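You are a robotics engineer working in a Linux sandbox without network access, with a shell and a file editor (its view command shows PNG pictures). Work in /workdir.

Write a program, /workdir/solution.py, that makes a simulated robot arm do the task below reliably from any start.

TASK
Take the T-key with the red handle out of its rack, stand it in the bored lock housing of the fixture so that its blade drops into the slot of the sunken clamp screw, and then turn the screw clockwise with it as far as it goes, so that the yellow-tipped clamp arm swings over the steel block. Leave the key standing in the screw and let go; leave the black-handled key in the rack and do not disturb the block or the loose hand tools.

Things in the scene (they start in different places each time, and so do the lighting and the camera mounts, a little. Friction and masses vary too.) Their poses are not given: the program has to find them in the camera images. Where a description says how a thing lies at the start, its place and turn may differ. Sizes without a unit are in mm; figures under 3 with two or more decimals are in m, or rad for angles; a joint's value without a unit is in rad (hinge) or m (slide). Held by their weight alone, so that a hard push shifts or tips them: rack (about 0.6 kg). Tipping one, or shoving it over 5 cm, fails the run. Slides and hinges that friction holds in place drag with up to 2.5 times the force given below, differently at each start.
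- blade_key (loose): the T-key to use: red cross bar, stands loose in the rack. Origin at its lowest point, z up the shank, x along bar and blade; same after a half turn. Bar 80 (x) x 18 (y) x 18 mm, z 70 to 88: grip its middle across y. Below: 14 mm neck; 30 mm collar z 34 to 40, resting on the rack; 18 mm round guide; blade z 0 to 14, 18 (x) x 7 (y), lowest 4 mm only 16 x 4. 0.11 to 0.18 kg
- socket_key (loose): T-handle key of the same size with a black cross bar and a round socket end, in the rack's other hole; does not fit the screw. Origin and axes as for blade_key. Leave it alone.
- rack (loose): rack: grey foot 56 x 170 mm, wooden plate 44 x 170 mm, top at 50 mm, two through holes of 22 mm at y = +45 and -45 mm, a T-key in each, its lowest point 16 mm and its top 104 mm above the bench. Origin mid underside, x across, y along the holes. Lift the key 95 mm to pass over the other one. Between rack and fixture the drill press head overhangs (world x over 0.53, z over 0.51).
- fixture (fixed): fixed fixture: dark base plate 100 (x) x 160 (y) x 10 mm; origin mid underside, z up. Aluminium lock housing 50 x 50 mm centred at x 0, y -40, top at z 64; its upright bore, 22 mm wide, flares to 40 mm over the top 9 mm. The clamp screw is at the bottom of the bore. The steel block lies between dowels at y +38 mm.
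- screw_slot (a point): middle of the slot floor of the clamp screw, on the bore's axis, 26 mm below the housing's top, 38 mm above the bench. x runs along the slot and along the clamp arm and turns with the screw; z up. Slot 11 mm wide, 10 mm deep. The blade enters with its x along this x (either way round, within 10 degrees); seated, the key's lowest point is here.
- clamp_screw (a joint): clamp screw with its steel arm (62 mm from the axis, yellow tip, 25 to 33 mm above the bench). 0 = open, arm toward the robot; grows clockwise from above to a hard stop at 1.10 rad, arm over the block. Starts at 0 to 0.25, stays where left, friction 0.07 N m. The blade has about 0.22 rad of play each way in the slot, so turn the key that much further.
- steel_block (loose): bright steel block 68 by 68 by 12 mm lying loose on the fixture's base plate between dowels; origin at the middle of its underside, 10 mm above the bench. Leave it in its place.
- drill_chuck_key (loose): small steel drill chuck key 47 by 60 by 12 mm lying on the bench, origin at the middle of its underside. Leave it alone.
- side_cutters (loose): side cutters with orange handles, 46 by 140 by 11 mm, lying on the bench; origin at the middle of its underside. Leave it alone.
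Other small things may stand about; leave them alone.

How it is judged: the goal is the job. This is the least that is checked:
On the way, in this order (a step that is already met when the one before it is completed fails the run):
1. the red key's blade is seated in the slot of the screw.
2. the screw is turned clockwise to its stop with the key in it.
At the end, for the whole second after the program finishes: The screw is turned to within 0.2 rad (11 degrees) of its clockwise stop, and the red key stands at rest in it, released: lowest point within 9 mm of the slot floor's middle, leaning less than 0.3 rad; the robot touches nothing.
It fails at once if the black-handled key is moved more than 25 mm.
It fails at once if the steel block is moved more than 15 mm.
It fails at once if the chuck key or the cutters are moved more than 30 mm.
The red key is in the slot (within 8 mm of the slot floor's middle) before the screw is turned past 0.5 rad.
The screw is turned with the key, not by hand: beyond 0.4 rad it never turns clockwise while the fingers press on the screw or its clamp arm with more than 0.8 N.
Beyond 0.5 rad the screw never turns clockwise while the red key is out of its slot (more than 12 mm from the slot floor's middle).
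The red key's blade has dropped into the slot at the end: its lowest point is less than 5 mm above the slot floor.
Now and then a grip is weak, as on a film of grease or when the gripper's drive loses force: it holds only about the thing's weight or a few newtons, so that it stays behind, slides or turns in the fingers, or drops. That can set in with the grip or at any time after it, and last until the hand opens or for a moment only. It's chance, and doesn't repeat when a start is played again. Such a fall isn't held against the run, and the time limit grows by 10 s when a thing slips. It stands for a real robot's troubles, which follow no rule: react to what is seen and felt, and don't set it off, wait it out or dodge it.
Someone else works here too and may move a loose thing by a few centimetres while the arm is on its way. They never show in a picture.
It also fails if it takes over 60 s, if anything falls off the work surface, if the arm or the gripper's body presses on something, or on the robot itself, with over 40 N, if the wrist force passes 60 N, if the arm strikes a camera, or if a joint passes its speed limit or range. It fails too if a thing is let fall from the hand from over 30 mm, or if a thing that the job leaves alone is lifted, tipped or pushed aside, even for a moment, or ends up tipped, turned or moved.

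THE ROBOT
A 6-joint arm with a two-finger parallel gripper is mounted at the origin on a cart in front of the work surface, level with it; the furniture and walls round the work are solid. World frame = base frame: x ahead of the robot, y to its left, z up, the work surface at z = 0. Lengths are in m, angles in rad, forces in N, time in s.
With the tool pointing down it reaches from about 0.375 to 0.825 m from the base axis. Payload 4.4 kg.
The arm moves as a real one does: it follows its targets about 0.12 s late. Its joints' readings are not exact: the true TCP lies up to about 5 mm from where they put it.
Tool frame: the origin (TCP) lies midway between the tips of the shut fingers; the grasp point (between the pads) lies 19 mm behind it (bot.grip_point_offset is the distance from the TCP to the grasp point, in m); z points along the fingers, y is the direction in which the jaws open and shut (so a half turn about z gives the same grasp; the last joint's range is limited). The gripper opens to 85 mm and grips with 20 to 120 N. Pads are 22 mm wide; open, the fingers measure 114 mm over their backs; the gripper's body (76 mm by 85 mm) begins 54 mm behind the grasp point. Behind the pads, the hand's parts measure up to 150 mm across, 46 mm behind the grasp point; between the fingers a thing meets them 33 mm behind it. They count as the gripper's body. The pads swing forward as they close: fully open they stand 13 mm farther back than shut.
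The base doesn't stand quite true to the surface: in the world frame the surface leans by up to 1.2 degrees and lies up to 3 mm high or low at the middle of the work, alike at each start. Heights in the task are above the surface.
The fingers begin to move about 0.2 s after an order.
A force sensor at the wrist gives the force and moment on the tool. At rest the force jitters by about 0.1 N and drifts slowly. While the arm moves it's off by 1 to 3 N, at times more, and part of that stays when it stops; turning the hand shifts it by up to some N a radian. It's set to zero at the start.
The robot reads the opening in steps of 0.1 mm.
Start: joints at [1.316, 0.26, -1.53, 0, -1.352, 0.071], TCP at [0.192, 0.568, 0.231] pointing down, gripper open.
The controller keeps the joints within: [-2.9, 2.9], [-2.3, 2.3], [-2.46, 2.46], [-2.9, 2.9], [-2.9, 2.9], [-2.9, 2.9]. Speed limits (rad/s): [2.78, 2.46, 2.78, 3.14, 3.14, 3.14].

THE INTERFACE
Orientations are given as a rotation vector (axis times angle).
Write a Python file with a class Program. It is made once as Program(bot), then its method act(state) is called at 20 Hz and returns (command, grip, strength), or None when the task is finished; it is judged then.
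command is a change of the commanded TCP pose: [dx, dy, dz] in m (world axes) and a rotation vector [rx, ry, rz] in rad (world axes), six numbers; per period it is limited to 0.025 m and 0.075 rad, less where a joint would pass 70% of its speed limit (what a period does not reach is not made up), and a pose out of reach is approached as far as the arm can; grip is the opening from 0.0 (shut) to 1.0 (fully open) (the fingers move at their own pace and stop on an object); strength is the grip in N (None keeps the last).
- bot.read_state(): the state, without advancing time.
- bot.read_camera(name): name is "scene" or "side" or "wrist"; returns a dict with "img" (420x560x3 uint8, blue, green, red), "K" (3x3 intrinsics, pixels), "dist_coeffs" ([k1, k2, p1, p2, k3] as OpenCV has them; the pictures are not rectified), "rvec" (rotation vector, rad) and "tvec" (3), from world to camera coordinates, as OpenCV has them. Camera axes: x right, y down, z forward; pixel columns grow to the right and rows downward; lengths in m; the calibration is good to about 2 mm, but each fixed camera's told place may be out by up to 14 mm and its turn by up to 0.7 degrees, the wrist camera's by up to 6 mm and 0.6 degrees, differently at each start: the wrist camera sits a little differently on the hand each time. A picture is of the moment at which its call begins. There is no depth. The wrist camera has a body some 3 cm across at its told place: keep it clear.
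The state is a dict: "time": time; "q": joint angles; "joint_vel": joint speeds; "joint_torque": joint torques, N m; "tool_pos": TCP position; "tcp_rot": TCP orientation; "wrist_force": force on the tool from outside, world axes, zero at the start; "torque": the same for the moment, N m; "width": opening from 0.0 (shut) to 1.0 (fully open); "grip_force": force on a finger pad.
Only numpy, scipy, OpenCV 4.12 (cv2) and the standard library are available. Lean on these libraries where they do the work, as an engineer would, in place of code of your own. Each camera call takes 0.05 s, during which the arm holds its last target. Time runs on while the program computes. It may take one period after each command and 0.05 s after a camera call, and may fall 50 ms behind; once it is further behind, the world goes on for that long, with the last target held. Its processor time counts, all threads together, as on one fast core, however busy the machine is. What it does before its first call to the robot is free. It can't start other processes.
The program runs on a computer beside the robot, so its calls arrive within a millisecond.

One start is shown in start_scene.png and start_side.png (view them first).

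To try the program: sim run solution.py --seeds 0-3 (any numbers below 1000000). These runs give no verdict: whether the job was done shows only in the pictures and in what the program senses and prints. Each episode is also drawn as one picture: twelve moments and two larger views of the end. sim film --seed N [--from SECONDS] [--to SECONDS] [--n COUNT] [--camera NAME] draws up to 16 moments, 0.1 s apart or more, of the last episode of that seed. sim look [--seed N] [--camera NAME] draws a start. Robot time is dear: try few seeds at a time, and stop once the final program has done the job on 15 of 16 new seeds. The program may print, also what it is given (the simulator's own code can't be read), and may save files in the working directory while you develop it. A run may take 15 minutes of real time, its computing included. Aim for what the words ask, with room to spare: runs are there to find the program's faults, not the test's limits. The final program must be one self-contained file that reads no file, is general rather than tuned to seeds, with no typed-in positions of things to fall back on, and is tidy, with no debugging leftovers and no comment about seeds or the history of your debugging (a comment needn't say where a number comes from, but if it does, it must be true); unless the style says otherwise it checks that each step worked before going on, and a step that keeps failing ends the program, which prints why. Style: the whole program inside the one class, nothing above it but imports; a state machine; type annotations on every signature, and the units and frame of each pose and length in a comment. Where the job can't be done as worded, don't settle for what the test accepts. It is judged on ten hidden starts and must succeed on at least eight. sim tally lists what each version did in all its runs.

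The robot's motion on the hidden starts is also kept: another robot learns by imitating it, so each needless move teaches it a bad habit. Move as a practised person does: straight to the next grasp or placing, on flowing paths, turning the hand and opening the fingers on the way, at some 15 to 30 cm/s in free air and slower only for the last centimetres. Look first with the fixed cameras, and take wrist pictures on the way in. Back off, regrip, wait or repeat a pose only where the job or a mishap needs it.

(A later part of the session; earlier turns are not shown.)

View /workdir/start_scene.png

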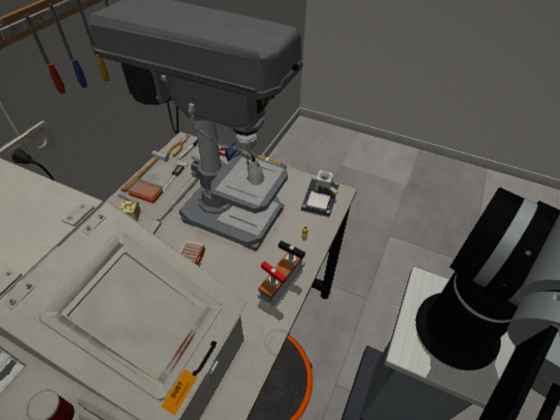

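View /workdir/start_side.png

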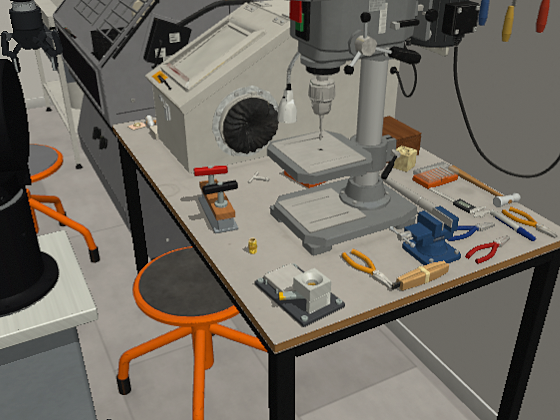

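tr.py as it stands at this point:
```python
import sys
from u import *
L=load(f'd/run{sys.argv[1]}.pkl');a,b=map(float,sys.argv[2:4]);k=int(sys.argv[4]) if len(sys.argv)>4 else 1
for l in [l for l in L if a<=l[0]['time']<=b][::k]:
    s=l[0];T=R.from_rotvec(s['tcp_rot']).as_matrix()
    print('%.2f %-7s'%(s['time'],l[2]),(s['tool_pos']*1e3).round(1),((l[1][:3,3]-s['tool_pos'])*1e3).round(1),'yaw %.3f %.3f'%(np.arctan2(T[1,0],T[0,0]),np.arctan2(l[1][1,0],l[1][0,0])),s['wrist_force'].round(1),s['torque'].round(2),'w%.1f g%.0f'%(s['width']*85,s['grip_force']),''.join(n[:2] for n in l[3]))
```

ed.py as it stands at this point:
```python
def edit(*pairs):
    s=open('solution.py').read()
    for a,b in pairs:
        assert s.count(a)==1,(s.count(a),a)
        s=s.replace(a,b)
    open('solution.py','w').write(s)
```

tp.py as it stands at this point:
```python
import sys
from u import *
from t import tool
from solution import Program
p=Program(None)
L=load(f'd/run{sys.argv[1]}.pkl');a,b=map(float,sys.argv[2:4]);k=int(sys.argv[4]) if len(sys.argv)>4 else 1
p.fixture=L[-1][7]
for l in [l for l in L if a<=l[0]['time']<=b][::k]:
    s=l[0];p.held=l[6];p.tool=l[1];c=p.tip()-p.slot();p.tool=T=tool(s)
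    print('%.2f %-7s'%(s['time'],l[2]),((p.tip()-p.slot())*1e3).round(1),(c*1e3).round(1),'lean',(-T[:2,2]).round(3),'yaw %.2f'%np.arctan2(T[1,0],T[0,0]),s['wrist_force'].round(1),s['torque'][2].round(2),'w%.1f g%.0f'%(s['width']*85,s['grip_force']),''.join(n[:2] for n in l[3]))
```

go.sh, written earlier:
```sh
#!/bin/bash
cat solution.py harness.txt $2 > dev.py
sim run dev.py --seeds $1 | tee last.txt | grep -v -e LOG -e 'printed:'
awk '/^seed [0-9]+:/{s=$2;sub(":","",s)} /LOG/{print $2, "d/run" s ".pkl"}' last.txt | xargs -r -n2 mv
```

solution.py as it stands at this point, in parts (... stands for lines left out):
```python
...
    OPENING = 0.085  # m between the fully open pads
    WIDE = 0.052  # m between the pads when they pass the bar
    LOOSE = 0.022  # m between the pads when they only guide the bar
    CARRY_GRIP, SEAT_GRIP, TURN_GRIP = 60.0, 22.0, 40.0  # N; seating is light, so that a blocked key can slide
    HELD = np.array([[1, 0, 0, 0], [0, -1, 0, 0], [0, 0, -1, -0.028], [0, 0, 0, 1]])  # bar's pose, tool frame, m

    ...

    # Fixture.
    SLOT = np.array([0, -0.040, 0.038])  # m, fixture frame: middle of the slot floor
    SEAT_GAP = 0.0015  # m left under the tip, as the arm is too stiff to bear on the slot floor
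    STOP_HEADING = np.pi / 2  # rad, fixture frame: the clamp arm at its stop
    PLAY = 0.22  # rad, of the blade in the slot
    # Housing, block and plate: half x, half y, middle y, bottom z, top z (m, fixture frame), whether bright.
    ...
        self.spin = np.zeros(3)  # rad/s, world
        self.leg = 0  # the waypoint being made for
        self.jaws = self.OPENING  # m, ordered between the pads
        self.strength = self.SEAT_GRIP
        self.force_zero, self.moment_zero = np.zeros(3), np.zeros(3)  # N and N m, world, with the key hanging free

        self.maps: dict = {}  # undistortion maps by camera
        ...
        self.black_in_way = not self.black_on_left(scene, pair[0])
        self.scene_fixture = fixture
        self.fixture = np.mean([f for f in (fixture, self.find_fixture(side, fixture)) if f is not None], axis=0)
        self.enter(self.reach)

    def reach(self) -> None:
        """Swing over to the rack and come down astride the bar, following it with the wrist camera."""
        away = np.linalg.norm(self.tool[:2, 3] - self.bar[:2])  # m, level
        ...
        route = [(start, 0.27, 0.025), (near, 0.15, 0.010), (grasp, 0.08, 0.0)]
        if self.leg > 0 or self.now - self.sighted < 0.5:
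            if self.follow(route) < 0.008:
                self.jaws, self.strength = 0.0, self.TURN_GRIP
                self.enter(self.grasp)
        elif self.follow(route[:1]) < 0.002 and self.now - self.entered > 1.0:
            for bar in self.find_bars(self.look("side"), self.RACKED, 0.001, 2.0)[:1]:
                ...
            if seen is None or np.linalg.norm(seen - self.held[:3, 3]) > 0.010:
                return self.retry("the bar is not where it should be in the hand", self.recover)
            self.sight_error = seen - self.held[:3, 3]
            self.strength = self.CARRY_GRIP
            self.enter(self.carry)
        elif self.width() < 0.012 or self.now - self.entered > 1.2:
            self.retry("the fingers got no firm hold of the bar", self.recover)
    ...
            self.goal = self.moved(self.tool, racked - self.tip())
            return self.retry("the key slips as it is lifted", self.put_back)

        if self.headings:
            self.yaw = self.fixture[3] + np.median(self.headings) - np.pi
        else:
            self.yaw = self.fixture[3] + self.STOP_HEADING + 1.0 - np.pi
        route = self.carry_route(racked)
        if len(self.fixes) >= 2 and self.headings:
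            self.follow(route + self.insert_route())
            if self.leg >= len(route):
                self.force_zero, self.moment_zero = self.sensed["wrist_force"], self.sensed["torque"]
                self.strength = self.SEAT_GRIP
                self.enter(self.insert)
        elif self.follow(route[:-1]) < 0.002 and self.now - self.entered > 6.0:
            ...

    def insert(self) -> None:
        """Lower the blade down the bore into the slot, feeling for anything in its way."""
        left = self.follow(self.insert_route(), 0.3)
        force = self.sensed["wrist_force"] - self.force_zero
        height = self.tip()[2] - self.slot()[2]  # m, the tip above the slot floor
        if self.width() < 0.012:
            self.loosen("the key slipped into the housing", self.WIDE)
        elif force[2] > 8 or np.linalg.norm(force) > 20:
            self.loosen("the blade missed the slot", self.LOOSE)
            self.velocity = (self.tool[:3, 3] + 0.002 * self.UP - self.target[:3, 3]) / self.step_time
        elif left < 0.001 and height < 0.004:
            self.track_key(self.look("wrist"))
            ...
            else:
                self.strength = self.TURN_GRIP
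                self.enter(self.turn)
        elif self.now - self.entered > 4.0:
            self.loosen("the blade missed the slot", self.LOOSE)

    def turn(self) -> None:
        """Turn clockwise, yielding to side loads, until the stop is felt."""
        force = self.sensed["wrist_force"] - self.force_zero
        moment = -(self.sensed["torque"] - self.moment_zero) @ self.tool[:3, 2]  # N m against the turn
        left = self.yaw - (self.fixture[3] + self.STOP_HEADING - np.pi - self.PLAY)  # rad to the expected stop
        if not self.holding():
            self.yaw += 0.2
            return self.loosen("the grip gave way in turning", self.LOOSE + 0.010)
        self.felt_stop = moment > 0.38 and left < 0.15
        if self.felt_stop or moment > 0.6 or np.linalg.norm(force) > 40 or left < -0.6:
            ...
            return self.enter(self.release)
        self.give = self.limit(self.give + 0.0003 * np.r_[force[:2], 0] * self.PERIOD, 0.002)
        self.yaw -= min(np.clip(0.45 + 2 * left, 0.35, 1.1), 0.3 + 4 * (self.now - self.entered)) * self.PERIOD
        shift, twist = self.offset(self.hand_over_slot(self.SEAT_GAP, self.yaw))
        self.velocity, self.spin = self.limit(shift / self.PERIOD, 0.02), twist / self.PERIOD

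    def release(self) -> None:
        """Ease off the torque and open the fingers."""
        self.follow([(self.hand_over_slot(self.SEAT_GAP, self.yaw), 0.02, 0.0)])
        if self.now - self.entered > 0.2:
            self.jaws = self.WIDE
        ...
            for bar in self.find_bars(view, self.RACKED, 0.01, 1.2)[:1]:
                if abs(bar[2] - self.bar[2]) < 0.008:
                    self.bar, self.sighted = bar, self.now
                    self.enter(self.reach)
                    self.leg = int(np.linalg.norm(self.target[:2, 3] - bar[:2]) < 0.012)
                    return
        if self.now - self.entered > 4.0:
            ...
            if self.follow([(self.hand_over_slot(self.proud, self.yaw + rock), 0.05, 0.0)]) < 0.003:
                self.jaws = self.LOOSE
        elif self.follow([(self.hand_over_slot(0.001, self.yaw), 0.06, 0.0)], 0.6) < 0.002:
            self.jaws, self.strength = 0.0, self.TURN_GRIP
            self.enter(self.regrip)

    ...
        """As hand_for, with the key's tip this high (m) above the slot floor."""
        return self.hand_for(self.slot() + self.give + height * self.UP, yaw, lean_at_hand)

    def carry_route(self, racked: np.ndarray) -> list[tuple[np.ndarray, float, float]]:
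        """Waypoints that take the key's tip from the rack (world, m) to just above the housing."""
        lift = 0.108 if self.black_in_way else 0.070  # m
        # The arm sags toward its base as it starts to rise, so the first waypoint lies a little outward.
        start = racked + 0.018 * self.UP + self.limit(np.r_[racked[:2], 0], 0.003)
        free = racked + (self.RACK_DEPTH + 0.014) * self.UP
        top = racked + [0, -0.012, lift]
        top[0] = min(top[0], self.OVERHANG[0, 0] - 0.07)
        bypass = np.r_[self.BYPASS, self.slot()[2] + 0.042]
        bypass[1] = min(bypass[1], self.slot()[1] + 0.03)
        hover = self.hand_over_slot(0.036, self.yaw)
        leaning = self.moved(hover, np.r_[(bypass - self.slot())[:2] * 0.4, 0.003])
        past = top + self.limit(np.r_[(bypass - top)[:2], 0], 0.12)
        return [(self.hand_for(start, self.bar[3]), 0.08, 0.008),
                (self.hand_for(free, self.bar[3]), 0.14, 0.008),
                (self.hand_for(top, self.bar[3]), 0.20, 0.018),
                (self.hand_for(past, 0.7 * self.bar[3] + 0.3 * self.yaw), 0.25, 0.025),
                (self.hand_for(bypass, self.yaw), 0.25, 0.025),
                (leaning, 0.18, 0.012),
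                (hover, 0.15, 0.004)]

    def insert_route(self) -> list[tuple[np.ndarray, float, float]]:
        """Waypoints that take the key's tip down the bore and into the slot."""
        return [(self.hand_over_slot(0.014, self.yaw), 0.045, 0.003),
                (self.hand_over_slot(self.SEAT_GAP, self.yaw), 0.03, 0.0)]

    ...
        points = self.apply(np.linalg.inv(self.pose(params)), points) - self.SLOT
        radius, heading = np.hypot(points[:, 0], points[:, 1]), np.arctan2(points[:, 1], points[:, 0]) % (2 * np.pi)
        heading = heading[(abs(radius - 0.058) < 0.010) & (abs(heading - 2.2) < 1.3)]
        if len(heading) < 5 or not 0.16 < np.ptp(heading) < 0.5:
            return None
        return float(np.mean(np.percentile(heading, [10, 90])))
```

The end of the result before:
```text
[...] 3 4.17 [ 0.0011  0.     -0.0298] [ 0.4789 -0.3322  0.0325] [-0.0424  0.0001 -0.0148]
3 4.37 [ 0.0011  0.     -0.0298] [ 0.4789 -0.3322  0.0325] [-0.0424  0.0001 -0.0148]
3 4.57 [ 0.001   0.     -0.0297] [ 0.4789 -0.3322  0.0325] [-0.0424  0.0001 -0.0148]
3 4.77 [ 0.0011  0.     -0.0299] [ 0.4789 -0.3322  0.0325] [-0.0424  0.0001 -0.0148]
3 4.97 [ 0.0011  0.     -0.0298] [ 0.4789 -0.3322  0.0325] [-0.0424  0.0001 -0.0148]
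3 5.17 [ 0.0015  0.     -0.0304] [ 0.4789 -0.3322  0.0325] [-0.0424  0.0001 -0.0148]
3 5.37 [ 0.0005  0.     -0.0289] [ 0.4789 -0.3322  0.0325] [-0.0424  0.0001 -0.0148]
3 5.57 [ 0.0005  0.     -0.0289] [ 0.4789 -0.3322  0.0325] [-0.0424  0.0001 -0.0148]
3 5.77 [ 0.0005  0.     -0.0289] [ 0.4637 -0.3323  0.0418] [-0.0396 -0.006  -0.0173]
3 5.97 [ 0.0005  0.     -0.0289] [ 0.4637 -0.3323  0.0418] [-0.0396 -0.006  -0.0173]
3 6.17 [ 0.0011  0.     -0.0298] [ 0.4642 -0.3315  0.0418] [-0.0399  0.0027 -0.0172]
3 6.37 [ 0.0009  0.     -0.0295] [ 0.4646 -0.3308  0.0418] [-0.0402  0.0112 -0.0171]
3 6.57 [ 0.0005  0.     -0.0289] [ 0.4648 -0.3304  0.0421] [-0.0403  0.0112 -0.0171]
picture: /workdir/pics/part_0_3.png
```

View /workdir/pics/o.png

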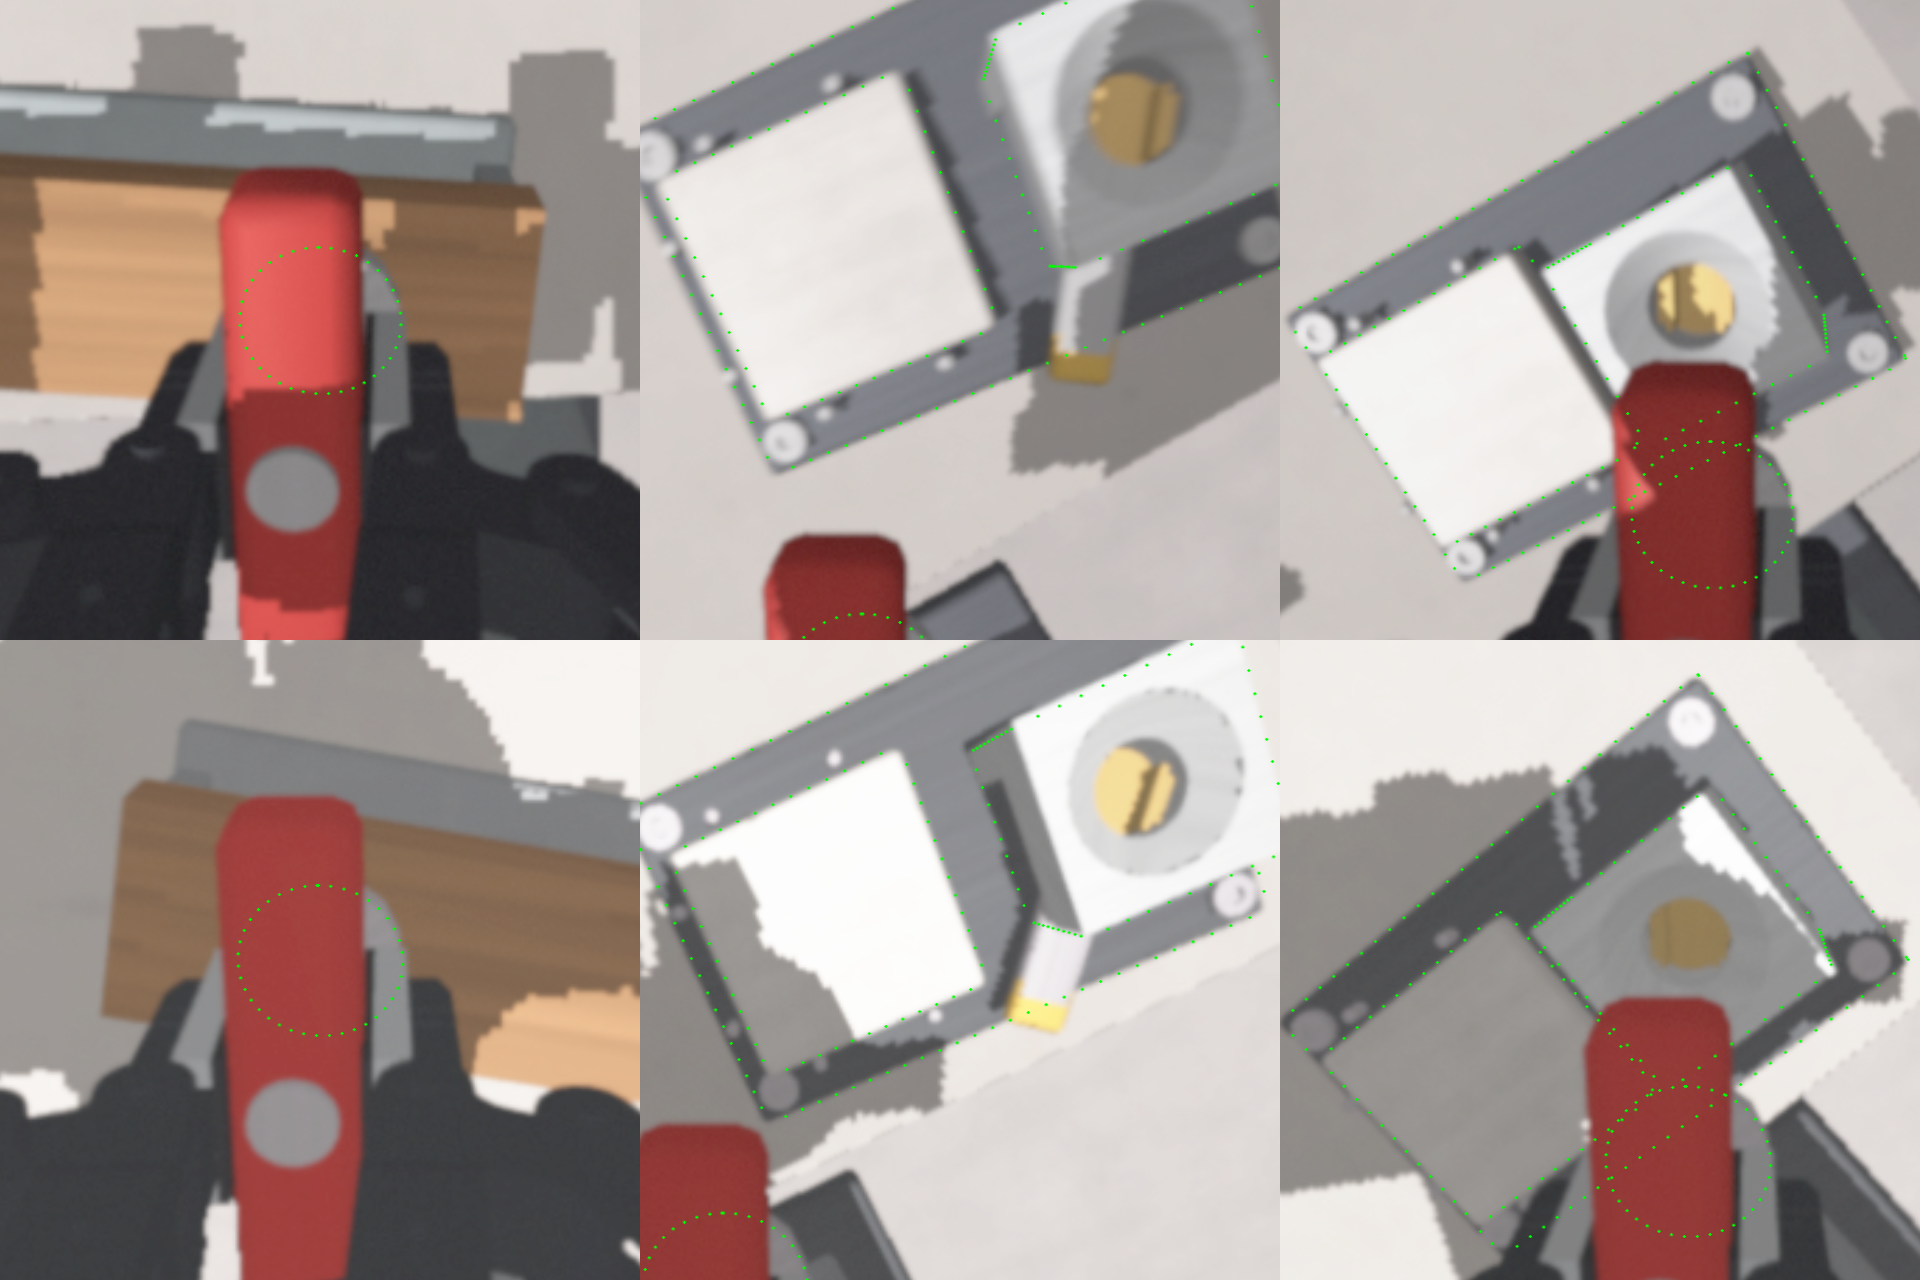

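```bash
cd /workdir; python3 tr.py 3 7.1 7.3; python3 tr.py 2 6.85 7; python3 - <<'E'
from ed import edit
edit(('''    CARRY_GRIP, SEAT_GRIP, TURN_GRIP = 60.0, 22.0, 40.0  # N; seating is light, so that a blocked key can slide''',
'''    CARRY_GRIP, TURN_GRIP = 22.0, 40.0  # N; carrying is light, so that a blocked key slides rather than jams'''),
("        self.strength = self.SEAT_GRIP\n        self.force_zero","        self.strength = self.CARRY_GRIP\n        self.force_zero"),
('''0.0, self.TURN_GRIP
                self.enter(self.grasp)''','''0.0, self.CARRY_GRIP
                self.enter(self.grasp)'''),
("            self.strength = self.CARRY_GRIP\n            self.enter(self.carry)","            self.enter(self.carry)"),
("                self.strength = self.SEAT_GRIP\n",""),
("        self.strength = self.SEAT_GRIP\n",""),
("SEAT_GAP = 0.0015  # m left under the tip,","SEAT_GAP = 0.0025  # m at most left under the tip,"),
("    STOP_HEADING =","    BORE_DEPTH = 0.026  # m from the housing's top to the slot floor\n    STOP_HEADING ="),
('''        if self.headings:
            self.yaw = self.fixture[3] + np.median(self.headings) - np.pi
        else:
            self.yaw = self.fixture[3] + self.STOP_HEADING + 1.0 - np.pi
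''','''        self.yaw = self.fixture[3] + np.median(self.headings) - np.pi if self.headings else self.bar[3]
'''),
('''        self.enter(self.reach)

    def reach''','''        if (heading := self.arm_heading(scene, fixture)) is not None:
            self.headings.append(heading)
        self.enter(self.reach)

    def reach'''),
('''        if len(heading) < 5 or not 0.16 < np.ptp(heading) < 0.5:''','''        pixel = np.linalg.norm(view["eye"] - params[:3]) / view["K"][0, 0]  # m
        if len(heading) < 5 or not 0.016 - 2 * pixel < 0.058 * np.ptp(heading) < 0.029:'''),
('''        left = self.follow(self.insert_route(), 0.3)
        force = self.sensed["wrist_force"] - self.force_zero
        height = self.tip()[2] - self.slot()[2]  # m, the tip above the slot floor
''','''        force = self.sensed["wrist_force"] - self.force_zero
        *aside, height = self.BENCH.inv().apply(self.tip() - self.slot())  # m, the tip from the slot floor's middle
        route = self.insert_route()
        # The arm swings wide as it turns downward; the tip waits above the bore until it is back on the axis.
        lined_up = self.leg > 0 or np.linalg.norm(aside) < 0.0022
        left = self.follow(route if lined_up else route[:1], 0.3)
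'''),
("        elif self.now - self.entered > 4.0:\n            self.loosen(\"the blade missed the slot\", self.LOOSE)","        elif self.now - self.entered > 8.0:\n            self.give_up(\"the arm does not bring the key down the bore\")"),
("elif force[2] > 8 or","elif force[2] > 6 or"),
('''        return [(self.hand_over_slot(0.014, self.yaw), 0.045, 0.003),''','''        return [(self.hand_over_slot(self.BORE_DEPTH + 0.003, self.yaw), 0.06, 0.003),
                (self.hand_over_slot(0.014, self.yaw), 0.035, 0.003),'''),
("start = racked + 0.018 * self.UP + self.limit(np.r_[racked[:2], 0], 0.003)","start = racked + 0.009 * self.UP + self.limit(np.r_[racked[:2], 0], 0.003)"),
("self.bar[3]), 0.08, 0.008),","self.bar[3]), 0.035, 0.002),"),
("self.slot()[2] + 0.042]","self.slot()[2] + 0.066]"),
("hover = self.hand_over_slot(0.036, self.yaw)","hover = self.hand_over_slot(0.060, self.yaw)"),
("(hover, 0.15, 0.004)","(hover, 0.15, 0.006)"),
('''        shift, twist = self.offset(self.hand_over_slot(self.SEAT_GAP, self.yaw))''','''        shift, twist = self.offset(self.seated_pose())'''),
('''[(self.hand_over_slot(self.SEAT_GAP, self.yaw), 0.02, 0.0)]''','''[(self.seated_pose(), 0.02, 0.0)]'''),
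('''    def carry_route(''','''    def seated_pose(self) -> np.ndarray:
        """The TCP's pose (world, m) with the key in the slot, as deep as it now is if that will do."""
        return self.hand_over_slot(np.clip(self.tip()[2] - self.slot()[2], 0.001, self.SEAT_GAP), self.yaw)

    def carry_route('''),
)
E
python3 t4.py; ./go.sh 1-4; for i in 1 2 3; do python3 tp.py $i 6.5 8.8 | grep -v carry; echo; done;  python3 tr.py 3 3.7 4.6
```

```text
7.12 insert  [ 469.3 -331.5  121.6] [ -3.6   2.1 -12.7] yaw -0.693 -0.692 [ 0.4 -0.6 -1.7] [ 0.   -0.01 -0.01] w17.3 g59 
7.17 insert  [ 468.9 -331.3  119.4] [0. 0. 2.] yaw -0.692 -0.692 [-2.7  5.  52.3] [0.71 0.28 0.02] w17.3 g66 
6.87 insert  [ 485.6 -323.2  118.3] [ -3.1   1.6 -11.9] yaw -0.637 -0.637 [ 0.4 -0.1 -0.3] [ 0.03  0.05 -0.  ] w17.3 g59 
6.92 insert  [ 484.6 -322.7  115.9] [0. 0. 2.] yaw -0.638 -0.637 [-12.7   9.   98. ] [0.93 0.73 0.04] w17.3 g71 
(0.43, 0.02, 0) (0.46, -0.3) 61 [94, 79, 72, 62, 27, 26, 10, 6, 9, 10] over black 0.084 lean 0.08 minx 0.416
(0.52, -0.03, 0) (0.535, -0.275) 73 [43, 10, 7, 26, 23, 29, 6, 3, 6, 4] over black 0.083 lean 0.26 minx 0.419
(0.54, 0, 0) (0.535, -0.345) 74 [40, 10, 6, 34, 20, 20, 8, 8, 4, 7] over black 0.083 lean 0.09 minx 0.419
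(0.52, 0.07, 1) (0.46, -0.345) 71 [65, 52, 49, 36, 20, 18, 22, 24, 25, 25] over black 0.123 lean 0.00 minx 0.418
(0.47, 0.16, 1) (0.5, -0.28) 78 [159, 155, 144, 44, 25, 26, 11, 7, 8, 7] over black 0.125 lean 0.16 minx 0.418
(0.53, 0.14, 1) (0.49, -0.325) 77 [122, 115, 115, 43, 23, 12, 8, 8, 7, 7] over black 0.122 lean 0.07 minx 0.418
(0.48, 0.05, 0) (0.51, -0.315) 69 [68, 50, 42, 33, 24, 22, 8, 7, 8, 5] over black 0.083 lean 0.15 minx 0.417
seed 1: ran (9.87 s, 0.22 s of it while the program computed)
  peaks (forces smoothed over 0.04 s; joint_speed as a share of its limit): {'wrist_N': 19.89, 'joint_speed': 0.23}
    0.00 reach [0.1919 0.5681 0.2307] w84.9 
    3.27 grasp [0.4701 0.0901 0.0822] w52.0 
    3.72 carry [0.4681 0.088  0.0635] w17.6 (array([0.4685, 0.0881, 0.0914, 0.0673]), array([  0.1,   0. , -27.9]), array([ 1.4,  0. , -3.2]))
    7.02 insert [ 0.4945 -0.2791  0.1558] w17.6 (array([ 0.5216, -0.2788,  0.0407]), 6, array([2.4 , 2.42, 2.43, 2.43, 2.44]))
    Trying again: the blade missed the slot.
    7.97 settle [ 0.5115 -0.2763  0.1138] w17.6 (array([-1.9,  1.6, 22.7]), 1.08, array([-2. ,  0.8, 16. ]), 0.0, array([0., 0., 0.]), None)
    Stopped: the key will not settle in the slot.
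    8.52 None [ 0.511  -0.2754  0.1152] w22.0 ([array([-54.1, 365.6, -28.3])], None)
seed 2: ran (16.92 s, 0.27 s of it while the program computed)
  peaks (forces smoothed over 0.04 s; joint_speed as a share of its limit): {'wrist_N': 28.44, 'joint_speed': 0.35}
    0.00 reach [0.1919 0.5681 0.2307] w84.9 
    3.52 grasp [0.4509 0.0357 0.0832] w52.0 
    3.97 carry [0.4476 0.0349 0.0633] w17.6 (array([ 0.4486,  0.0356,  0.0918, -0.0563]), array([  0.6,   0. , -28.6]), array([ 0.9,  0. , -2.8]))
    6.52 insert [ 0.4654 -0.3161  0.1578] w17.6 (array([ 0.4838, -0.3236,  0.0422]), 5, array([2.61, 2.63, 2.66, 2.64, 2.64]))
    7.97 turn [ 0.4836 -0.3211  0.0954] w17.6 (array([0.2, 1.5, 2.8]), 1.29, array([ 0. , -0. ,  0.3]), 0.0, array([0., 0., 0.]), None)
    11.12 release [ 0.4875 -0.3229  0.0974] w17.4 (array([ 2.8, -0.6,  4.7]), -0.44, array([-1.1,  2.4, 28.7]), 0.39, array([1. , 0.1, 0. ]), None)
    11.57 leave [ 0.4875 -0.3229  0.0973] w23.4 
    Trying again: the key does not stand well.
    12.07 settle [ 0.4869 -0.3211  0.1286] w52.0 (array([ 6.3,  1.3, 35.5]), -0.28, array([0.5, 1.1, 2.3]), -0.0, array([1. , 0.1, 0. ]), None)
    14.07 regrip [ 0.4847 -0.3216  0.0961] w22.0 (array([0.2, 1.3, 2.9]), -0.28, array([0.4, 0.5, 1.4]), -0.0, array([1. , 0.1, 0. ]), -0.0011006897476525737)
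    14.42 turn [ 0.4846 -0.3221  0.0962] w18.4 (array([0. , 0.8, 3. ]), -0.28, array([ 2.5, -1.8,  5.7]), 0.3, array([1. , 0.1, 0. ]), -0.0011006897476525737)
    14.52 release [ 0.4846 -0.3221  0.0962] w18.4 (array([0.1, 0.8, 3. ]), -0.12, array([ 2.4, -2.5,  5.4]), 0.42, array([1.1, 0.1, 0. ]), -0.0011006897476525737)
    15.02 leave [ 0.4851 -0.3222  0.0962] w24.2 
    Done: the screw is at its stop and the key stands in it.
    15.52 None [ 0.4872 -0.3219  0.1299] w52.0 ([array([ 1.1,  0.3, -0.9])], 1.5758223646824272)
seed 3: ran (12.93 s, 0.23 s of it while the program computed)
  peaks (forces smoothed over 0.04 s; joint_speed as a share of its limit): {'wrist_N': 12.9, 'joint_speed': 0.35}
    0.00 reach [0.1919 0.5681 0.2307] w84.9 
    3.33 grasp [0.4912 0.0927 0.0801] w52.0 
    3.78 carry [0.4889 0.0904 0.0641] w17.6 (array([0.4892, 0.0906, 0.0918, 0.1134]), array([ -0.1,   0. , -27.7]), array([ 0.7,  0. , -1.5]))
    6.88 insert [ 0.4547 -0.3234  0.1558] w17.6 (array([ 0.4647, -0.3302,  0.0426]), 5, array([2.46, 2.46, 2.47, 2.49, 2.49]))
    8.43 turn [ 0.4655 -0.3287  0.0975] w17.6 (array([0. , 0.7, 3.6]), 1.12, array([-0.7,  0. ,  0.7]), -0.02, array([0., 0., 0.]), None)
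    10.48 release [ 0.4658 -0.3288  0.0962] w17.4 (array([0.5, 0.6, 2.3]), -0.11, array([7.7, 2.8, 7.5]), 0.42, array([1.8, 0.5, 0. ]), None)
    10.98 leave [ 0.4653 -0.3285  0.0951] w23.4 
    Done: the screw is at its stop and the key stands in it.
    11.53 None [ 0.4695 -0.3291  0.1314] w52.0 ([array([ 2.6,  1. , -0.9])], 1.5597909873542757)
seed 4: ran (13.27 s, 0.22 s of it while the program computed)
  peaks (forces smoothed over 0.04 s; joint_speed as a share of its limit): {'wrist_N': 9.63, 'joint_speed': 0.35}
    0.00 reach [0.1919 0.5681 0.2307] w84.9 
    3.32 grasp [0.4927 0.0903 0.0803] w52.0 
    3.77 carry [0.4902 0.0878 0.0622] w17.6 (array([ 0.4906,  0.088 ,  0.0902, -0.0144]), array([  0.1,   0. , -27.9]), array([ 1.3,  0. , -3.6]))
    7.12 insert [ 0.5057 -0.3337  0.1545] w17.6 (array([ 0.5263, -0.3378,  0.0425]), 4, array([2.6 , 2.62, 2.62, 2.55]))
    8.57 turn [ 0.5258 -0.3359  0.0972] w17.6 (array([0. , 1. , 3.6]), 1.26, array([-0.6,  0. ,  0.5]), 0.0, array([0., 0., 0.]), None)
    10.77 release [ 0.5292 -0.3355  0.0953] w17.4 (array([2.3, 1.4, 1.7]), -0.12, array([ 4.8,  1.7, -5.6]), 0.4, array([1.8, 0.8, 0. ]), None)
    11.27 leave [ 0.5288 -0.3353  0.0955] w23.4 
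    Done: the screw is at its stop and the key stands in it.
    11.87 None [ 0.5309 -0.3359  0.1316] w52.0 ([array([ 2.1,  1.1, -1.2])], 1.5724351647958628)
seed 1 drawn, picture: /workdir/pics/film_39_1.png
seed 2 drawn, picture: /workdir/pics/film_39_2.png
seed 3 drawn, picture: /workdir/pics/film_39_3.png
seed 4 drawn, picture: /workdir/pics/film_39_4.png
4 run
7.07 insert  [-10.7  -0.7  62.6] [ 0.9  1.  56.1] lean [-0.201  0.019] yaw -0.48 [ 0.  -0.6 -1.3] -0.02 w17.6 g26 
7.12 insert  [-5.5  0.3 59.8] [ 0.8  0.9 53. ] lean [-0.198  0.017] yaw -0.48 [-0.7  1.4 -0.9] 0.0 w17.6 g26 
7.17 insert  [-1.4  1.3 56.7] [ 0.8  0.9 50. ] lean [-0.196  0.015] yaw -0.48 [-0.1  1.2 -1.7] -0.0 w17.6 g26 
7.22 insert  [ 0.8  2.1 53.4] [ 0.7  0.8 47. ] lean [-0.193  0.013] yaw -0.48 [ 0.4  0.4 -1.8] -0.0 w17.6 g26 
7.27 insert  [ 1.3  2.8 50. ] [ 0.6  0.8 44. ] lean [-0.191  0.011] yaw -0.48 [-0.8  0.1 -2.7] 0.0 w17.6 g26 
7.32 insert  [ 1.8  2.8 48. ] [ 0.6  0.7 40.9] lean [-0.19   0.011] yaw -0.48 [-0.9  0.4 -1.9] 0.01 w17.6 g26 
7.37 insert  [ 2.4  1.7 47.1] [ 0.5  0.7 37.9] lean [-0.191  0.014] yaw -0.48 [-0.9 -0.  -1.2] -0.01 w17.6 g26 
7.42 insert  [ 3.1  0.5 46.6] [ 0.5  0.6 34.9] lean [-0.192  0.017] yaw -0.48 [-0.7 -0.  -1.3] -0.01 w17.6 g26 
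7.47 insert  [ 3.8 -0.2 45.7] [ 0.4  0.5 31.9] lean [-0.192  0.019] yaw -0.48 [-0.5 -0.  -0.8] -0.02 w17.6 g26 
7.52 insert  [ 4.3 -0.7 44.1] [ 0.4  0.5 30.5] lean [-0.192  0.02 ] yaw -0.48 [-0.8  0.3 -0.7] -0.0 w17.6 g26 
7.57 insert  [ 4.5 -0.9 41.7] [ 0.4  0.5 29.7] lean [-0.19   0.021] yaw -0.48 [-0.8 -0.  -1.1] 0.0 w17.6 g26 
7.62 insert  [ 4.2 -0.8 38.5] [ 0.4  0.5 29.4] lean [-0.187  0.021] yaw -0.48 [-0.7  0.1 -2. ] -0.01 w17.6 g26 
7.67 insert  [ 3.5 -0.5 35.1] [ 0.4  0.5 29.2] lean [-0.183  0.02 ] yaw -0.48 [-0.2 -0.8 -1.5] -0.0 w17.6 g26 
7.72 insert  [ 2.3  0.1 32. ] [ 0.3  0.5 27.4] lean [-0.179  0.018] yaw -0.48 [-0.1  0.2 -1.3] -0.01 w17.6 g26 
7.77 insert  [ 1.1  0.7 29.6] [ 0.3  0.4 25.6] lean [-0.175  0.017] yaw -0.48 [-0.2 -0.1 -1.1] 0.0 w17.6 g26 
7.82 insert  [ 0.2  0.9 28.1] [ 0.3  0.4 23.8] lean [-0.173  0.016] yaw -0.48 [-0.9  0.5 -0.9] -0.01 w17.6 g26 
7.87 insert  [-0.4  0.9 26.9] [ 0.3  0.4 22.1] lean [-0.17   0.017] yaw -0.48 [-0.6  0.2 -1.2] -0.0 w17.6 g26 
7.92 insert  [-1.2  1.2 25.1] [ 0.2  0.3 20.3] lean [-0.166  0.018] yaw -0.48 [-0.9 -0.3 -0.6] -0.01 w17.6 g26 
7.97 insert  [-1.9  1.6 22.7] [-2.5  1.6 24.6] lean [-0.161  0.018] yaw -0.48 [-1.8  0.8 14.6] 0.0 w17.6 g28 
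8.02 settle  [-1.5  1.2 21. ] [-2.5  1.6 24.6] lean [-0.157  0.019] yaw -0.48 [ 1.1 -1.3 -3.1] -0.08 w17.6 g26 
8.07 settle  [-1.3  1.4 19.7] [-2.5  1.6 24.6] lean [-0.153  0.019] yaw -0.48 [ 2.7 -2.7 -1.2] -0.13 w17.6 g26 
8.12 settle  [-2.6  2.1 19.1] [-2.5  1.6 24.6] lean [-0.148  0.017] yaw -0.48 [ 3.1 -3.2 -1.8] -0.14 w17.6 g26 
8.17 settle  [-3.7  2.7 19.1] [-2.5  1.6 24.6] lean [-0.145  0.016] yaw -0.48 [ 3.  -3.1 -1.6] -0.13 w17.6 g26 
8.22 settle  [-4.7  3.3 19.3] [-2.5  1.6 24.6] lean [-0.143  0.014] yaw -0.48 [-0.4  0.9 -0.4] 0.0 w21.7 g0 
8.27 settle  [-4.9  3.4 19.8] [-2.5  1.6 24.6] lean [-0.143  0.014] yaw -0.48 [-0.7  0.5 -0.1] -0.01 w22.0 g0 
8.32 settle  [-4.7  3.3 20.5] [-2.5  1.6 24.6] lean [-0.144  0.015] yaw -0.48 [-0.6  0.1 -0. ] -0.01 w22.0 g0 
8.37 settle  [-4.5  3.2 21.3] [-2.5  1.6 24.6] lean [-0.145  0.015] yaw -0.48 [-0.7  0.1  0.2] -0.01 w22.0 g0 
8.42 settle  [-4.3  3.1 22.1] [-2.5  1.6 24.6] lean [-0.146  0.016] yaw -0.48 [-0.6  0.5  0.1] -0.01 w22.0 g0 
8.47 settle  [-3.8  2.8 23.1] [-2.5  1.6 24.6] lean [-0.147  0.016] yaw -0.48 [-0.6  0.4 -0.3] -0.01 w22.0 g0 
8.52 settle  [-3.1  2.5 24. ] [-2.5  1.6 24.6] lean [-0.148  0.017] yaw -0.48 [-0.8  0.4  0.1] -0.02 w22.0 g0 wr

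6.57 insert  [-10.8   3.5  63.6] [-0.8  1.5 55.6] lean [-0.04   0.021] yaw -0.64 [ 0.8 -0.3 -1.7] -0.01 w17.6 g24 
6.62 insert  [-6.4  1.2 62. ] [-0.6  1.4 52.6] lean [-0.039  0.02 ] yaw -0.64 [-0.5 -1.1 -1.7] -0.01 w17.6 g24 
6.67 insert  [-2.7 -0.5 59.8] [-0.5  1.3 49.6] lean [-0.041  0.02 ] yaw -0.64 [ 0.2 -1.2 -1.4] 0.0 w17.6 g24 
6.72 insert  [-1.  -1.2 56.7] [-0.4  1.2 46.6] lean [-0.042  0.019] yaw -0.64 [ 1.  -0.2 -2.6] 0.0 w17.6 g24 
6.77 insert  [ 0.4 -1.5 54.5] [-0.3  1.  43.6] lean [-0.043  0.02 ] yaw -0.64 [ 0.9 -0.1 -1.7] 0.01 w17.6 g24 
6.82 insert  [ 2.  -1.8 53.4] [-0.1  0.9 40.6] lean [-0.047  0.021] yaw -0.64 [ 1.  -0.2 -0.8] -0.0 w17.6 g24 
6.87 insert  [ 3.  -1.9 52. ] [-0.   0.8 37.6] lean [-0.05   0.023] yaw -0.64 [ 0.4 -0.2 -0.4] -0.0 w17.6 g24 
6.92 insert  [ 3.3 -1.7 50.1] [ 0.1  0.7 34.6] lean [-0.051  0.023] yaw -0.64 [-0.1 -0.4 -0.3] -0.0 w17.6 g24 
6.97 insert  [ 3.1 -1.2 47.4] [ 0.2  0.6 31.8] lean [-0.052  0.023] yaw -0.64 [-0.1 -0.3 -0.8] -0.0 w17.6 g24 
7.02 insert  [ 2.6 -0.8 44. ] [ 0.3  0.5 30.4] lean [-0.051  0.023] yaw -0.64 [ 0.1 -0.3 -0.8] -0.01 w17.6 g24 
7.07 insert  [ 2.1 -0.3 40.1] [ 0.3  0.5 28.6] lean [-0.05   0.022] yaw -0.64 [-0.4 -0.1 -1.2] 0.01 w17.6 g24 
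7.12 insert  [ 1.4  0.1 36.1] [ 0.3  0.5 26.9] lean [-0.048  0.02 ] yaw -0.64 [ 0.5  0.  -1. ] -0.0 w17.6 g24 
7.17 insert  [ 0.7  0.5 32.5] [ 0.3  0.4 25.2] lean [-0.045  0.019] yaw -0.64 [ 0.2 -0.  -1. ] -0.01 w17.6 g24 
7.22 insert  [ 0.3  0.8 29.4] [ 0.2  0.4 23.4] lean [-0.043  0.018] yaw -0.64 [-0.4  0.  -1.3] -0.01 w17.6 g24 
7.27 insert  [ 0.2  0.9 26.9] [ 0.2  0.4 21.7] lean [-0.043  0.017] yaw -0.64 [-0.5 -0.6 -0.7] 0.01 w17.6 g24 
7.32 insert  [ 0.2  0.9 25. ] [ 0.2  0.3 19.9] lean [-0.042  0.017] yaw -0.64 [-0.9 -0.5 -1.4] 0.01 w17.6 g24 
7.37 insert  [ 0.3  0.9 23.4] [ 0.2  0.3 18.2] lean [-0.043  0.017] yaw -0.64 [-0.5  0.2 -1.3] 0.02 w17.6 g24 
7.42 insert  [ 0.5  0.8 22. ] [ 0.2  0.3 16.4] lean [-0.043  0.017] yaw -0.64 [-0.  -0.3 -1.2] -0.0 w17.6 g24 
7.47 insert  [ 0.6  0.7 20.7] [ 0.2  0.3 14.9] lean [-0.044  0.018] yaw -0.64 [-0.1 -0.2 -1.2] -0.01 w17.6 g24 
7.52 insert  [ 0.7  0.6 19.3] [ 0.2  0.2 13.4] lean [-0.044  0.018] yaw -0.64 [ 0.1 -0.1 -1.4] -0.02 w17.6 g24 
7.57 insert  [ 0.4  0.8 17.9] [ 0.1  0.2 11.9] lean [-0.043  0.017] yaw -0.64 [-0.4 -0.5 -0.5] -0.01 w17.6 g24 
7.62 insert  [-0.2  1.7 15.9] [ 0.1  0.2 10.5] lean [-0.04   0.016] yaw -0.65 [-0.1 -1.  -0.1] 0.0 w17.6 g24 
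7.67 insert  [-0.9  3.3 12.8] [0.1 0.2 9. ] lean [-0.036  0.013] yaw -0.65 [ 0.  -0.1 -1.3] -0.0 w17.6 g24 
7.72 insert  [-1.4  3.6  9.8] [0.1 0.1 7.5] lean [-0.03   0.013] yaw -0.65 [ 0.7 -2.9 -1.5] -0.02 w17.6 g24 
7.77 insert  [-1.7  3.1  7.6] [0.1 0.1 6. ] lean [-0.023  0.014] yaw -0.65 [-0.4 -1.3 -1.3] -0.0 w17.6 g24 
7.82 insert  [-1.8  3.   6. ] [0.1 0.1 4.5] lean [-0.015  0.014] yaw -0.65 [-0.7 -0.9 -1.1] -0.0 w17.6 g24 
7.87 insert  [-1.2  2.5  4.8] [0.  0.1 3.5] lean [-0.008  0.014] yaw -0.64 [-0.8 -0.3 -1.2] 0.0 w17.6 g24 
7.92 insert  [-0.4  2.   3.8] [0.  0.1 3. ] lean [-0.003  0.015] yaw -0.64 [-0.1 -0.6 -1.2] 0.01 w17.6 g24 
7.97 insert  [0.2 1.5 2.8] [0.  0.  2.8] lean [0.003 0.015] yaw -0.64 [-0.1 -0.8 -0.9] 0.0 w17.6 g24 wr
8.07 turn    [0.5 1.1 1.1] [-0.   0.   1.8] lean [0.01  0.015] yaw -0.64 [-0.1  0.1 -0.8] -0.01 w17.4 g43 
8.12 turn    [0.2 1.2 0.7] [0. 0. 1.] lean [0.011 0.015] yaw -0.64 [ 0.1 -0.  -0.8] 0.0 w17.4 g43 
8.17 turn    [-0.   1.   0.8] [0. 0. 1.] lean [0.012 0.016] yaw -0.66 [-0.2 -0.6 -1.1] -0.01 w17.4 g43 
8.22 turn    [-0.1  0.9  0.8] [0. 0. 1.] lean [0.012 0.016] yaw -0.69 [-0.5 -0.4 -1.2] -0.0 w17.4 g43 
8.27 turn    [-0.1  0.8  0.8] [0.  0.1 1. ] lean [0.012 0.016] yaw -0.73 [-0.7 -0.2 -1.5] 0.0 w17.4 g43 
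8.32 turn    [-0.2  0.8  0.8] [0.  0.1 1. ] lean [0.012 0.016] yaw -0.78 [-0.1 -0.1 -1.3] 0.01 w17.4 g43 
8.37 turn    [-0.2  0.7  0.8] [-0.   0.1  1. ] lean [0.012 0.016] yaw -0.83 [-0.5 -0.3 -1.1] -0.01 w17.4 g43 
8.42 turn    [-0.2  0.7  0.8] [0.  0.1 1. ] lean [0.012 0.016] yaw -0.88 [ 1.7 -0.2 -1.3] 0.02 w17.4 g43 
8.47 turn    [-0.1  0.8  0.9] [0.1 0.1 1. ] lean [0.012 0.016] yaw -0.94 [ 4.2  0.2 -1.5] 0.09 w17.4 g43 
8.52 turn    [-0.1  0.9  0.9] [0.2 0.1 1. ] lean [0.012 0.016] yaw -0.99 [ 4.2 -0.  -1.9] 0.19 w17.4 g43 
8.57 turn    [-0.   0.9  0.9] [0.2 0.1 1. ] lean [0.012 0.016] yaw -1.05 [ 4.8 -0.4 -2.9] 0.18 w17.4 g43 
8.62 turn    [0.  1.  0.9] [0.3 0.1 1. ] lean [0.012 0.016] yaw -1.10 [ 4.6 -0.9 -3.3] 0.19 w17.4 g43 
8.67 turn    [0.  1.1 0.9] [0.4 0.1 1. ] lean [0.012 0.017] yaw -1.16 [ 5.6 -0.3 -2.7] 0.18 w17.4 g43 
8.72 turn    [0.1 1.1 0.9] [0.5 0.1 1. ] lean [0.012 0.016] yaw -1.21 [ 5.8 -1.2 -3.7] 0.18 w17.4 g43 
8.77 turn    [0.1 1.2 0.9] [0.6 0.1 1. ] lean [0.012 0.017] yaw -1.27 [ 5.9 -1.5 -3.5] 0.2 w17.4 g43 

6.93 insert  [-7.3  4.  60.1] [ 1.7  0.4 55.8] lean [0.013 0.016] yaw -0.71 [ 0.1 -0.5 -2.4] 0.0 w17.6 g26 
6.98 insert  [-4.1  2.2 59. ] [ 1.5  0.4 52.8] lean [0.013 0.015] yaw -0.71 [ 0.4 -0.4 -2. ] -0.0 w17.6 g26 
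7.03 insert  [-1.8  0.8 58.1] [ 1.4  0.4 49.8] lean [0.014 0.015] yaw -0.71 [ 0.6 -1.3 -1.5] 0.01 w17.6 g26 
7.08 insert  [-0.7  0.2 56.7] [ 1.2  0.4 46.8] lean [0.014 0.015] yaw -0.71 [ 0.2 -0.6 -1.3] -0.01 w17.6 g26 
7.13 insert  [ 0.9 -0.8 55.2] [ 1.1  0.5 43.8] lean [0.011 0.017] yaw -0.71 [ 0.4 -0.5 -3. ] -0.01 w17.6 g26 
7.18 insert  [ 2.9 -2.2 54.5] [ 0.9  0.5 40.8] lean [0.007 0.02 ] yaw -0.71 [-0.  -0.7 -1.5] 0.01 w17.6 g26 
7.23 insert  [ 4.3 -3.1 53.5] [ 0.8  0.5 37.8] lean [0.004 0.022] yaw -0.71 [ 0.8 -0.9 -1.5] -0.0 w17.6 g26 
7.28 insert  [ 4.8 -3.  51.4] [ 0.6  0.5 34.8] lean [0.002 0.023] yaw -0.71 [ 0.4 -0.9 -1.3] -0.0 w17.6 g26 
7.33 insert  [ 4.5 -2.4 48.2] [ 0.5  0.5 31.9] lean [0.002 0.023] yaw -0.71 [-0.7 -0.8 -1. ] -0.01 w17.6 g26 
7.38 insert  [ 3.6 -1.5 44.2] [ 0.4  0.5 30.5] lean [0.004 0.022] yaw -0.71 [-0.2 -0.4 -1.8] -0.02 w17.6 g26 
7.43 insert  [ 2.5 -0.6 39.8] [ 0.4  0.5 29.7] lean [0.006 0.021] yaw -0.71 [ 0.  -0.4 -2.4] -0.02 w17.6 g26 
7.48 insert  [ 1.3  0.2 35.5] [ 0.4  0.5 28. ] lean [0.009 0.019] yaw -0.71 [ 0.2 -0.1 -2.2] -0.02 w17.6 g26 
7.53 insert  [ 0.2  0.9 32. ] [ 0.3  0.4 26.2] lean [0.011 0.018] yaw -0.71 [ 0.7 -0.6 -2.4] -0.01 w17.6 g26 
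7.58 insert  [-0.4  1.2 29.4] [ 0.3  0.4 24.5] lean [0.013 0.017] yaw -0.71 [-0.1 -0.6 -2.2] -0.01 w17.6 g26 
7.63 insert  [-0.2  1.1 27.6] [ 0.3  0.4 22.7] lean [0.013 0.017] yaw -0.71 [-0.  -0.2 -2. ] -0.01 w17.6 g26 
7.68 insert  [ 0.3  0.9 26.3] [ 0.3  0.4 21. ] lean [0.012 0.017] yaw -0.71 [-0.3 -0.4 -1.5] 0.0 w17.6 g26 
7.73 insert  [ 0.7  0.6 25. ] [ 0.2  0.3 19.2] lean [0.011 0.017] yaw -0.71 [ 0.1 -0.6 -1.5] 0.0 w17.6 g26 
7.78 insert  [ 0.9  0.5 23.8] [ 0.2  0.3 17.5] lean [0.011 0.018] yaw -0.71 [-0.4 -0.7 -1.7] -0.01 w17.6 g26 
7.83 insert  [ 1.   0.5 22.3] [ 0.2  0.3 15.7] lean [0.01  0.018] yaw -0.71 [ 0.1 -0.8 -1.7] 0.01 w17.6 g26 
7.88 insert  [ 1.   0.5 20.7] [ 0.2  0.2 14.2] lean [0.01  0.018] yaw -0.71 [-0.  -0.6 -1.4] -0.02 w17.6 g26 
7.93 insert  [ 0.9  0.6 19. ] [ 0.2  0.2 12.7] lean [0.01  0.018] yaw -0.71 [-0.4 -0.2 -1.3] -0.0 w17.6 g26 
7.98 insert  [ 0.8  0.7 17.1] [ 0.1  0.2 11.2] lean [0.01  0.018] yaw -0.71 [-0.4 -0.4 -1.6] -0.01 w17.6 g26 
8.03 insert  [ 0.6  0.8 15.3] [0.1 0.2 9.7] lean [0.011 0.018] yaw -0.71 [-0.3 -0.6 -1.6] -0.0 w17.6 g26 
8.08 insert  [ 0.5  0.8 13.5] [0.1 0.1 8.2] lean [0.011 0.017] yaw -0.71 [ 0.  -0.3 -1.6] -0.01 w17.6 g26 
8.13 insert  [ 0.5  0.9 11.8] [0.1 0.1 6.7] lean [0.011 0.017] yaw -0.71 [-0.6 -0.9 -1.8] 0.0 w17.6 g26 
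8.18 insert  [ 0.5  0.9 10.3] [0.1 0.1 5.2] lean [0.011 0.017] yaw -0.71 [-0.3 -0.9 -2. ] -0.02 w17.6 g26 
8.23 insert  [0.5 0.9 8.7] [0.  0.1 3.9] lean [0.011 0.017] yaw -0.71 [-0.4 -0.3 -1.9] -0.01 w17.6 g26 
8.28 insert  [0.5 0.9 7.3] [0.  0.1 3.2] lean [0.011 0.017] yaw -0.71 [-0.2 -0.2 -1.6] -0.0 w17.6 g26 
8.33 insert  [0.4 0.7 5.9] [0.  0.  2.8] lean [0.011 0.018] yaw -0.71 [ 0.  -0.7 -1.8] -0.0 w17.6 g26 
8.38 insert  [0.2 0.6 4.6] [0.  0.  2.7] lean [0.012 0.018] yaw -0.71 [-0.2 -0.8 -1.4] -0.0 w17.6 g26 
8.43 insert  [0.  0.7 3.6] [0.  0.  2.6] lean [0.012 0.018] yaw -0.71 [-0.1 -0.8 -1.8] -0.02 w17.6 g26 wr
8.53 turn    [-0.1  0.8  2.7] [0.  0.  2.5] lean [0.013 0.018] yaw -0.71 [-0.3 -0.4 -2.2] -0.0 w17.4 g43 
8.58 turn    [-0.   0.7  2.7] [0.  0.1 2.5] lean [0.013 0.018] yaw -0.71 [-0.2 -0.3 -2. ] -0.01 w17.4 g43 
8.63 turn    [0.  0.7 2.7] [-0.   0.1  2.5] lean [0.012 0.018] yaw -0.72 [-0.3 -0.2 -1.9] 0.0 w17.4 g43 
8.68 turn    [0.1 0.7 2.7] [-0.   0.1  2.5] lean [0.012 0.018] yaw -0.75 [ 0.  -0.4 -1.5] -0.01 w17.4 g43 
8.73 turn    [0.1 0.6 2.7] [-0.   0.1  2.5] lean [0.012 0.018] yaw -0.79 [-0.2  0.2 -2.3] -0.0 w17.4 g43 
8.78 turn    [0.1 0.6 2.7] [-0.1  0.1  2.5] lean [0.012 0.018] yaw -0.84 [-1.1 -0.5 -1.9] 0.0 w17.4 g43 

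3.73 grasp   [488.9  90.4  64.1] [-0.  -0.4 -0.3] yaw 0.114 0.113 [-0.4 -0.4 -0.7] [0.02 0.01 0.  ] w23.9 g0 
3.78 grasp   [488.9  90.4  64.1] [-0.1 -0.4 -0.3] yaw 0.114 0.113 [-0.7  0.6  0.4] [ 0.09  0.01 -0.01] w17.6 g27 wr
3.88 carry   [489.   90.4  64.1] [ 0.5 -0.2  1.4] yaw 0.114 0.113 [-0.6 -0.3  0.2] [ 0.03  0.05 -0.  ] w17.6 g27 
3.93 carry   [489.   90.4  64.1] [ 1.  -0.1  3. ] yaw 0.114 0.113 [-0.6 -0.3  0.2] [0.02 0.07 0.  ] w17.6 g27 
3.98 carry   [489.   90.4  64.1] [2.1 0.1 6.3] yaw 0.113 0.113 [-0.7 -0.3  0.2] [ 0.03  0.05 -0.01] w17.6 g27 wr
4.08 carry   [489.   90.4  64.1] [2.7 0.3 8. ] yaw 0.113 0.113 [-0.7 -0.3  0.2] [0.03 0.05 0.  ] w17.6 g27 
4.13 carry   [488.4  90.3  64.1] [ 3.4  0.5 11.8] yaw 0.113 0.113 [ 0.5 -0.2 -2.4] [ 0.03 -0.05  0.  ] w17.6 g26 
4.18 carry   [486.7  89.8  64.7] [ 4.3  1.1 25.2] yaw 0.113 0.113 [ 0.8 -0.1 -2.8] [ 0.02 -0.13  0.  ] w17.6 g26 wr
4.28 carry   [486.9  89.8  69.5] [ 3.6  1.1 27.4] yaw 0.113 0.113 [ 0.6 -0.2 -2.4] [ 0.02 -0.02 -0.01] w17.6 g26 
4.33 carry   [487.   89.8  74.1] [ 3.1  1.1 29.8] yaw 0.113 0.113 [-0.1 -1.4 -3.9] [ 0.01 -0.03 -0.02] w17.6 g26 
4.38 carry   [486.5  89.6  81.4] [ 3.   1.3 30.7] yaw 0.113 0.113 [-0.7 -0.7 -2.6] [ 0.04 -0.05  0.01] w17.6 g26 wr
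4.48 carry   [489.6  90.4  99.2] [-1.2 -0.2 18.9] yaw 0.112 0.113 [ 0.1  0.4 -0.8] [ 0.03 -0.02  0.01] w17.6 g26 
4.53 carry   [491.   90.8 106.9] [-5.  -2.1 19. ] yaw 0.112 0.113 [ 0.1  0.4 -2. ] [ 0.03 -0.06  0.  ] w17.6 g26 
4.58 carry   [490.6  90.6 113.8] [-10.7  -6.2  30.7] yaw 0.112 0.113 [ 0.5 -0.  -1.1] [ 0.01 -0.03 -0.01] w17.6 g26 wr
```

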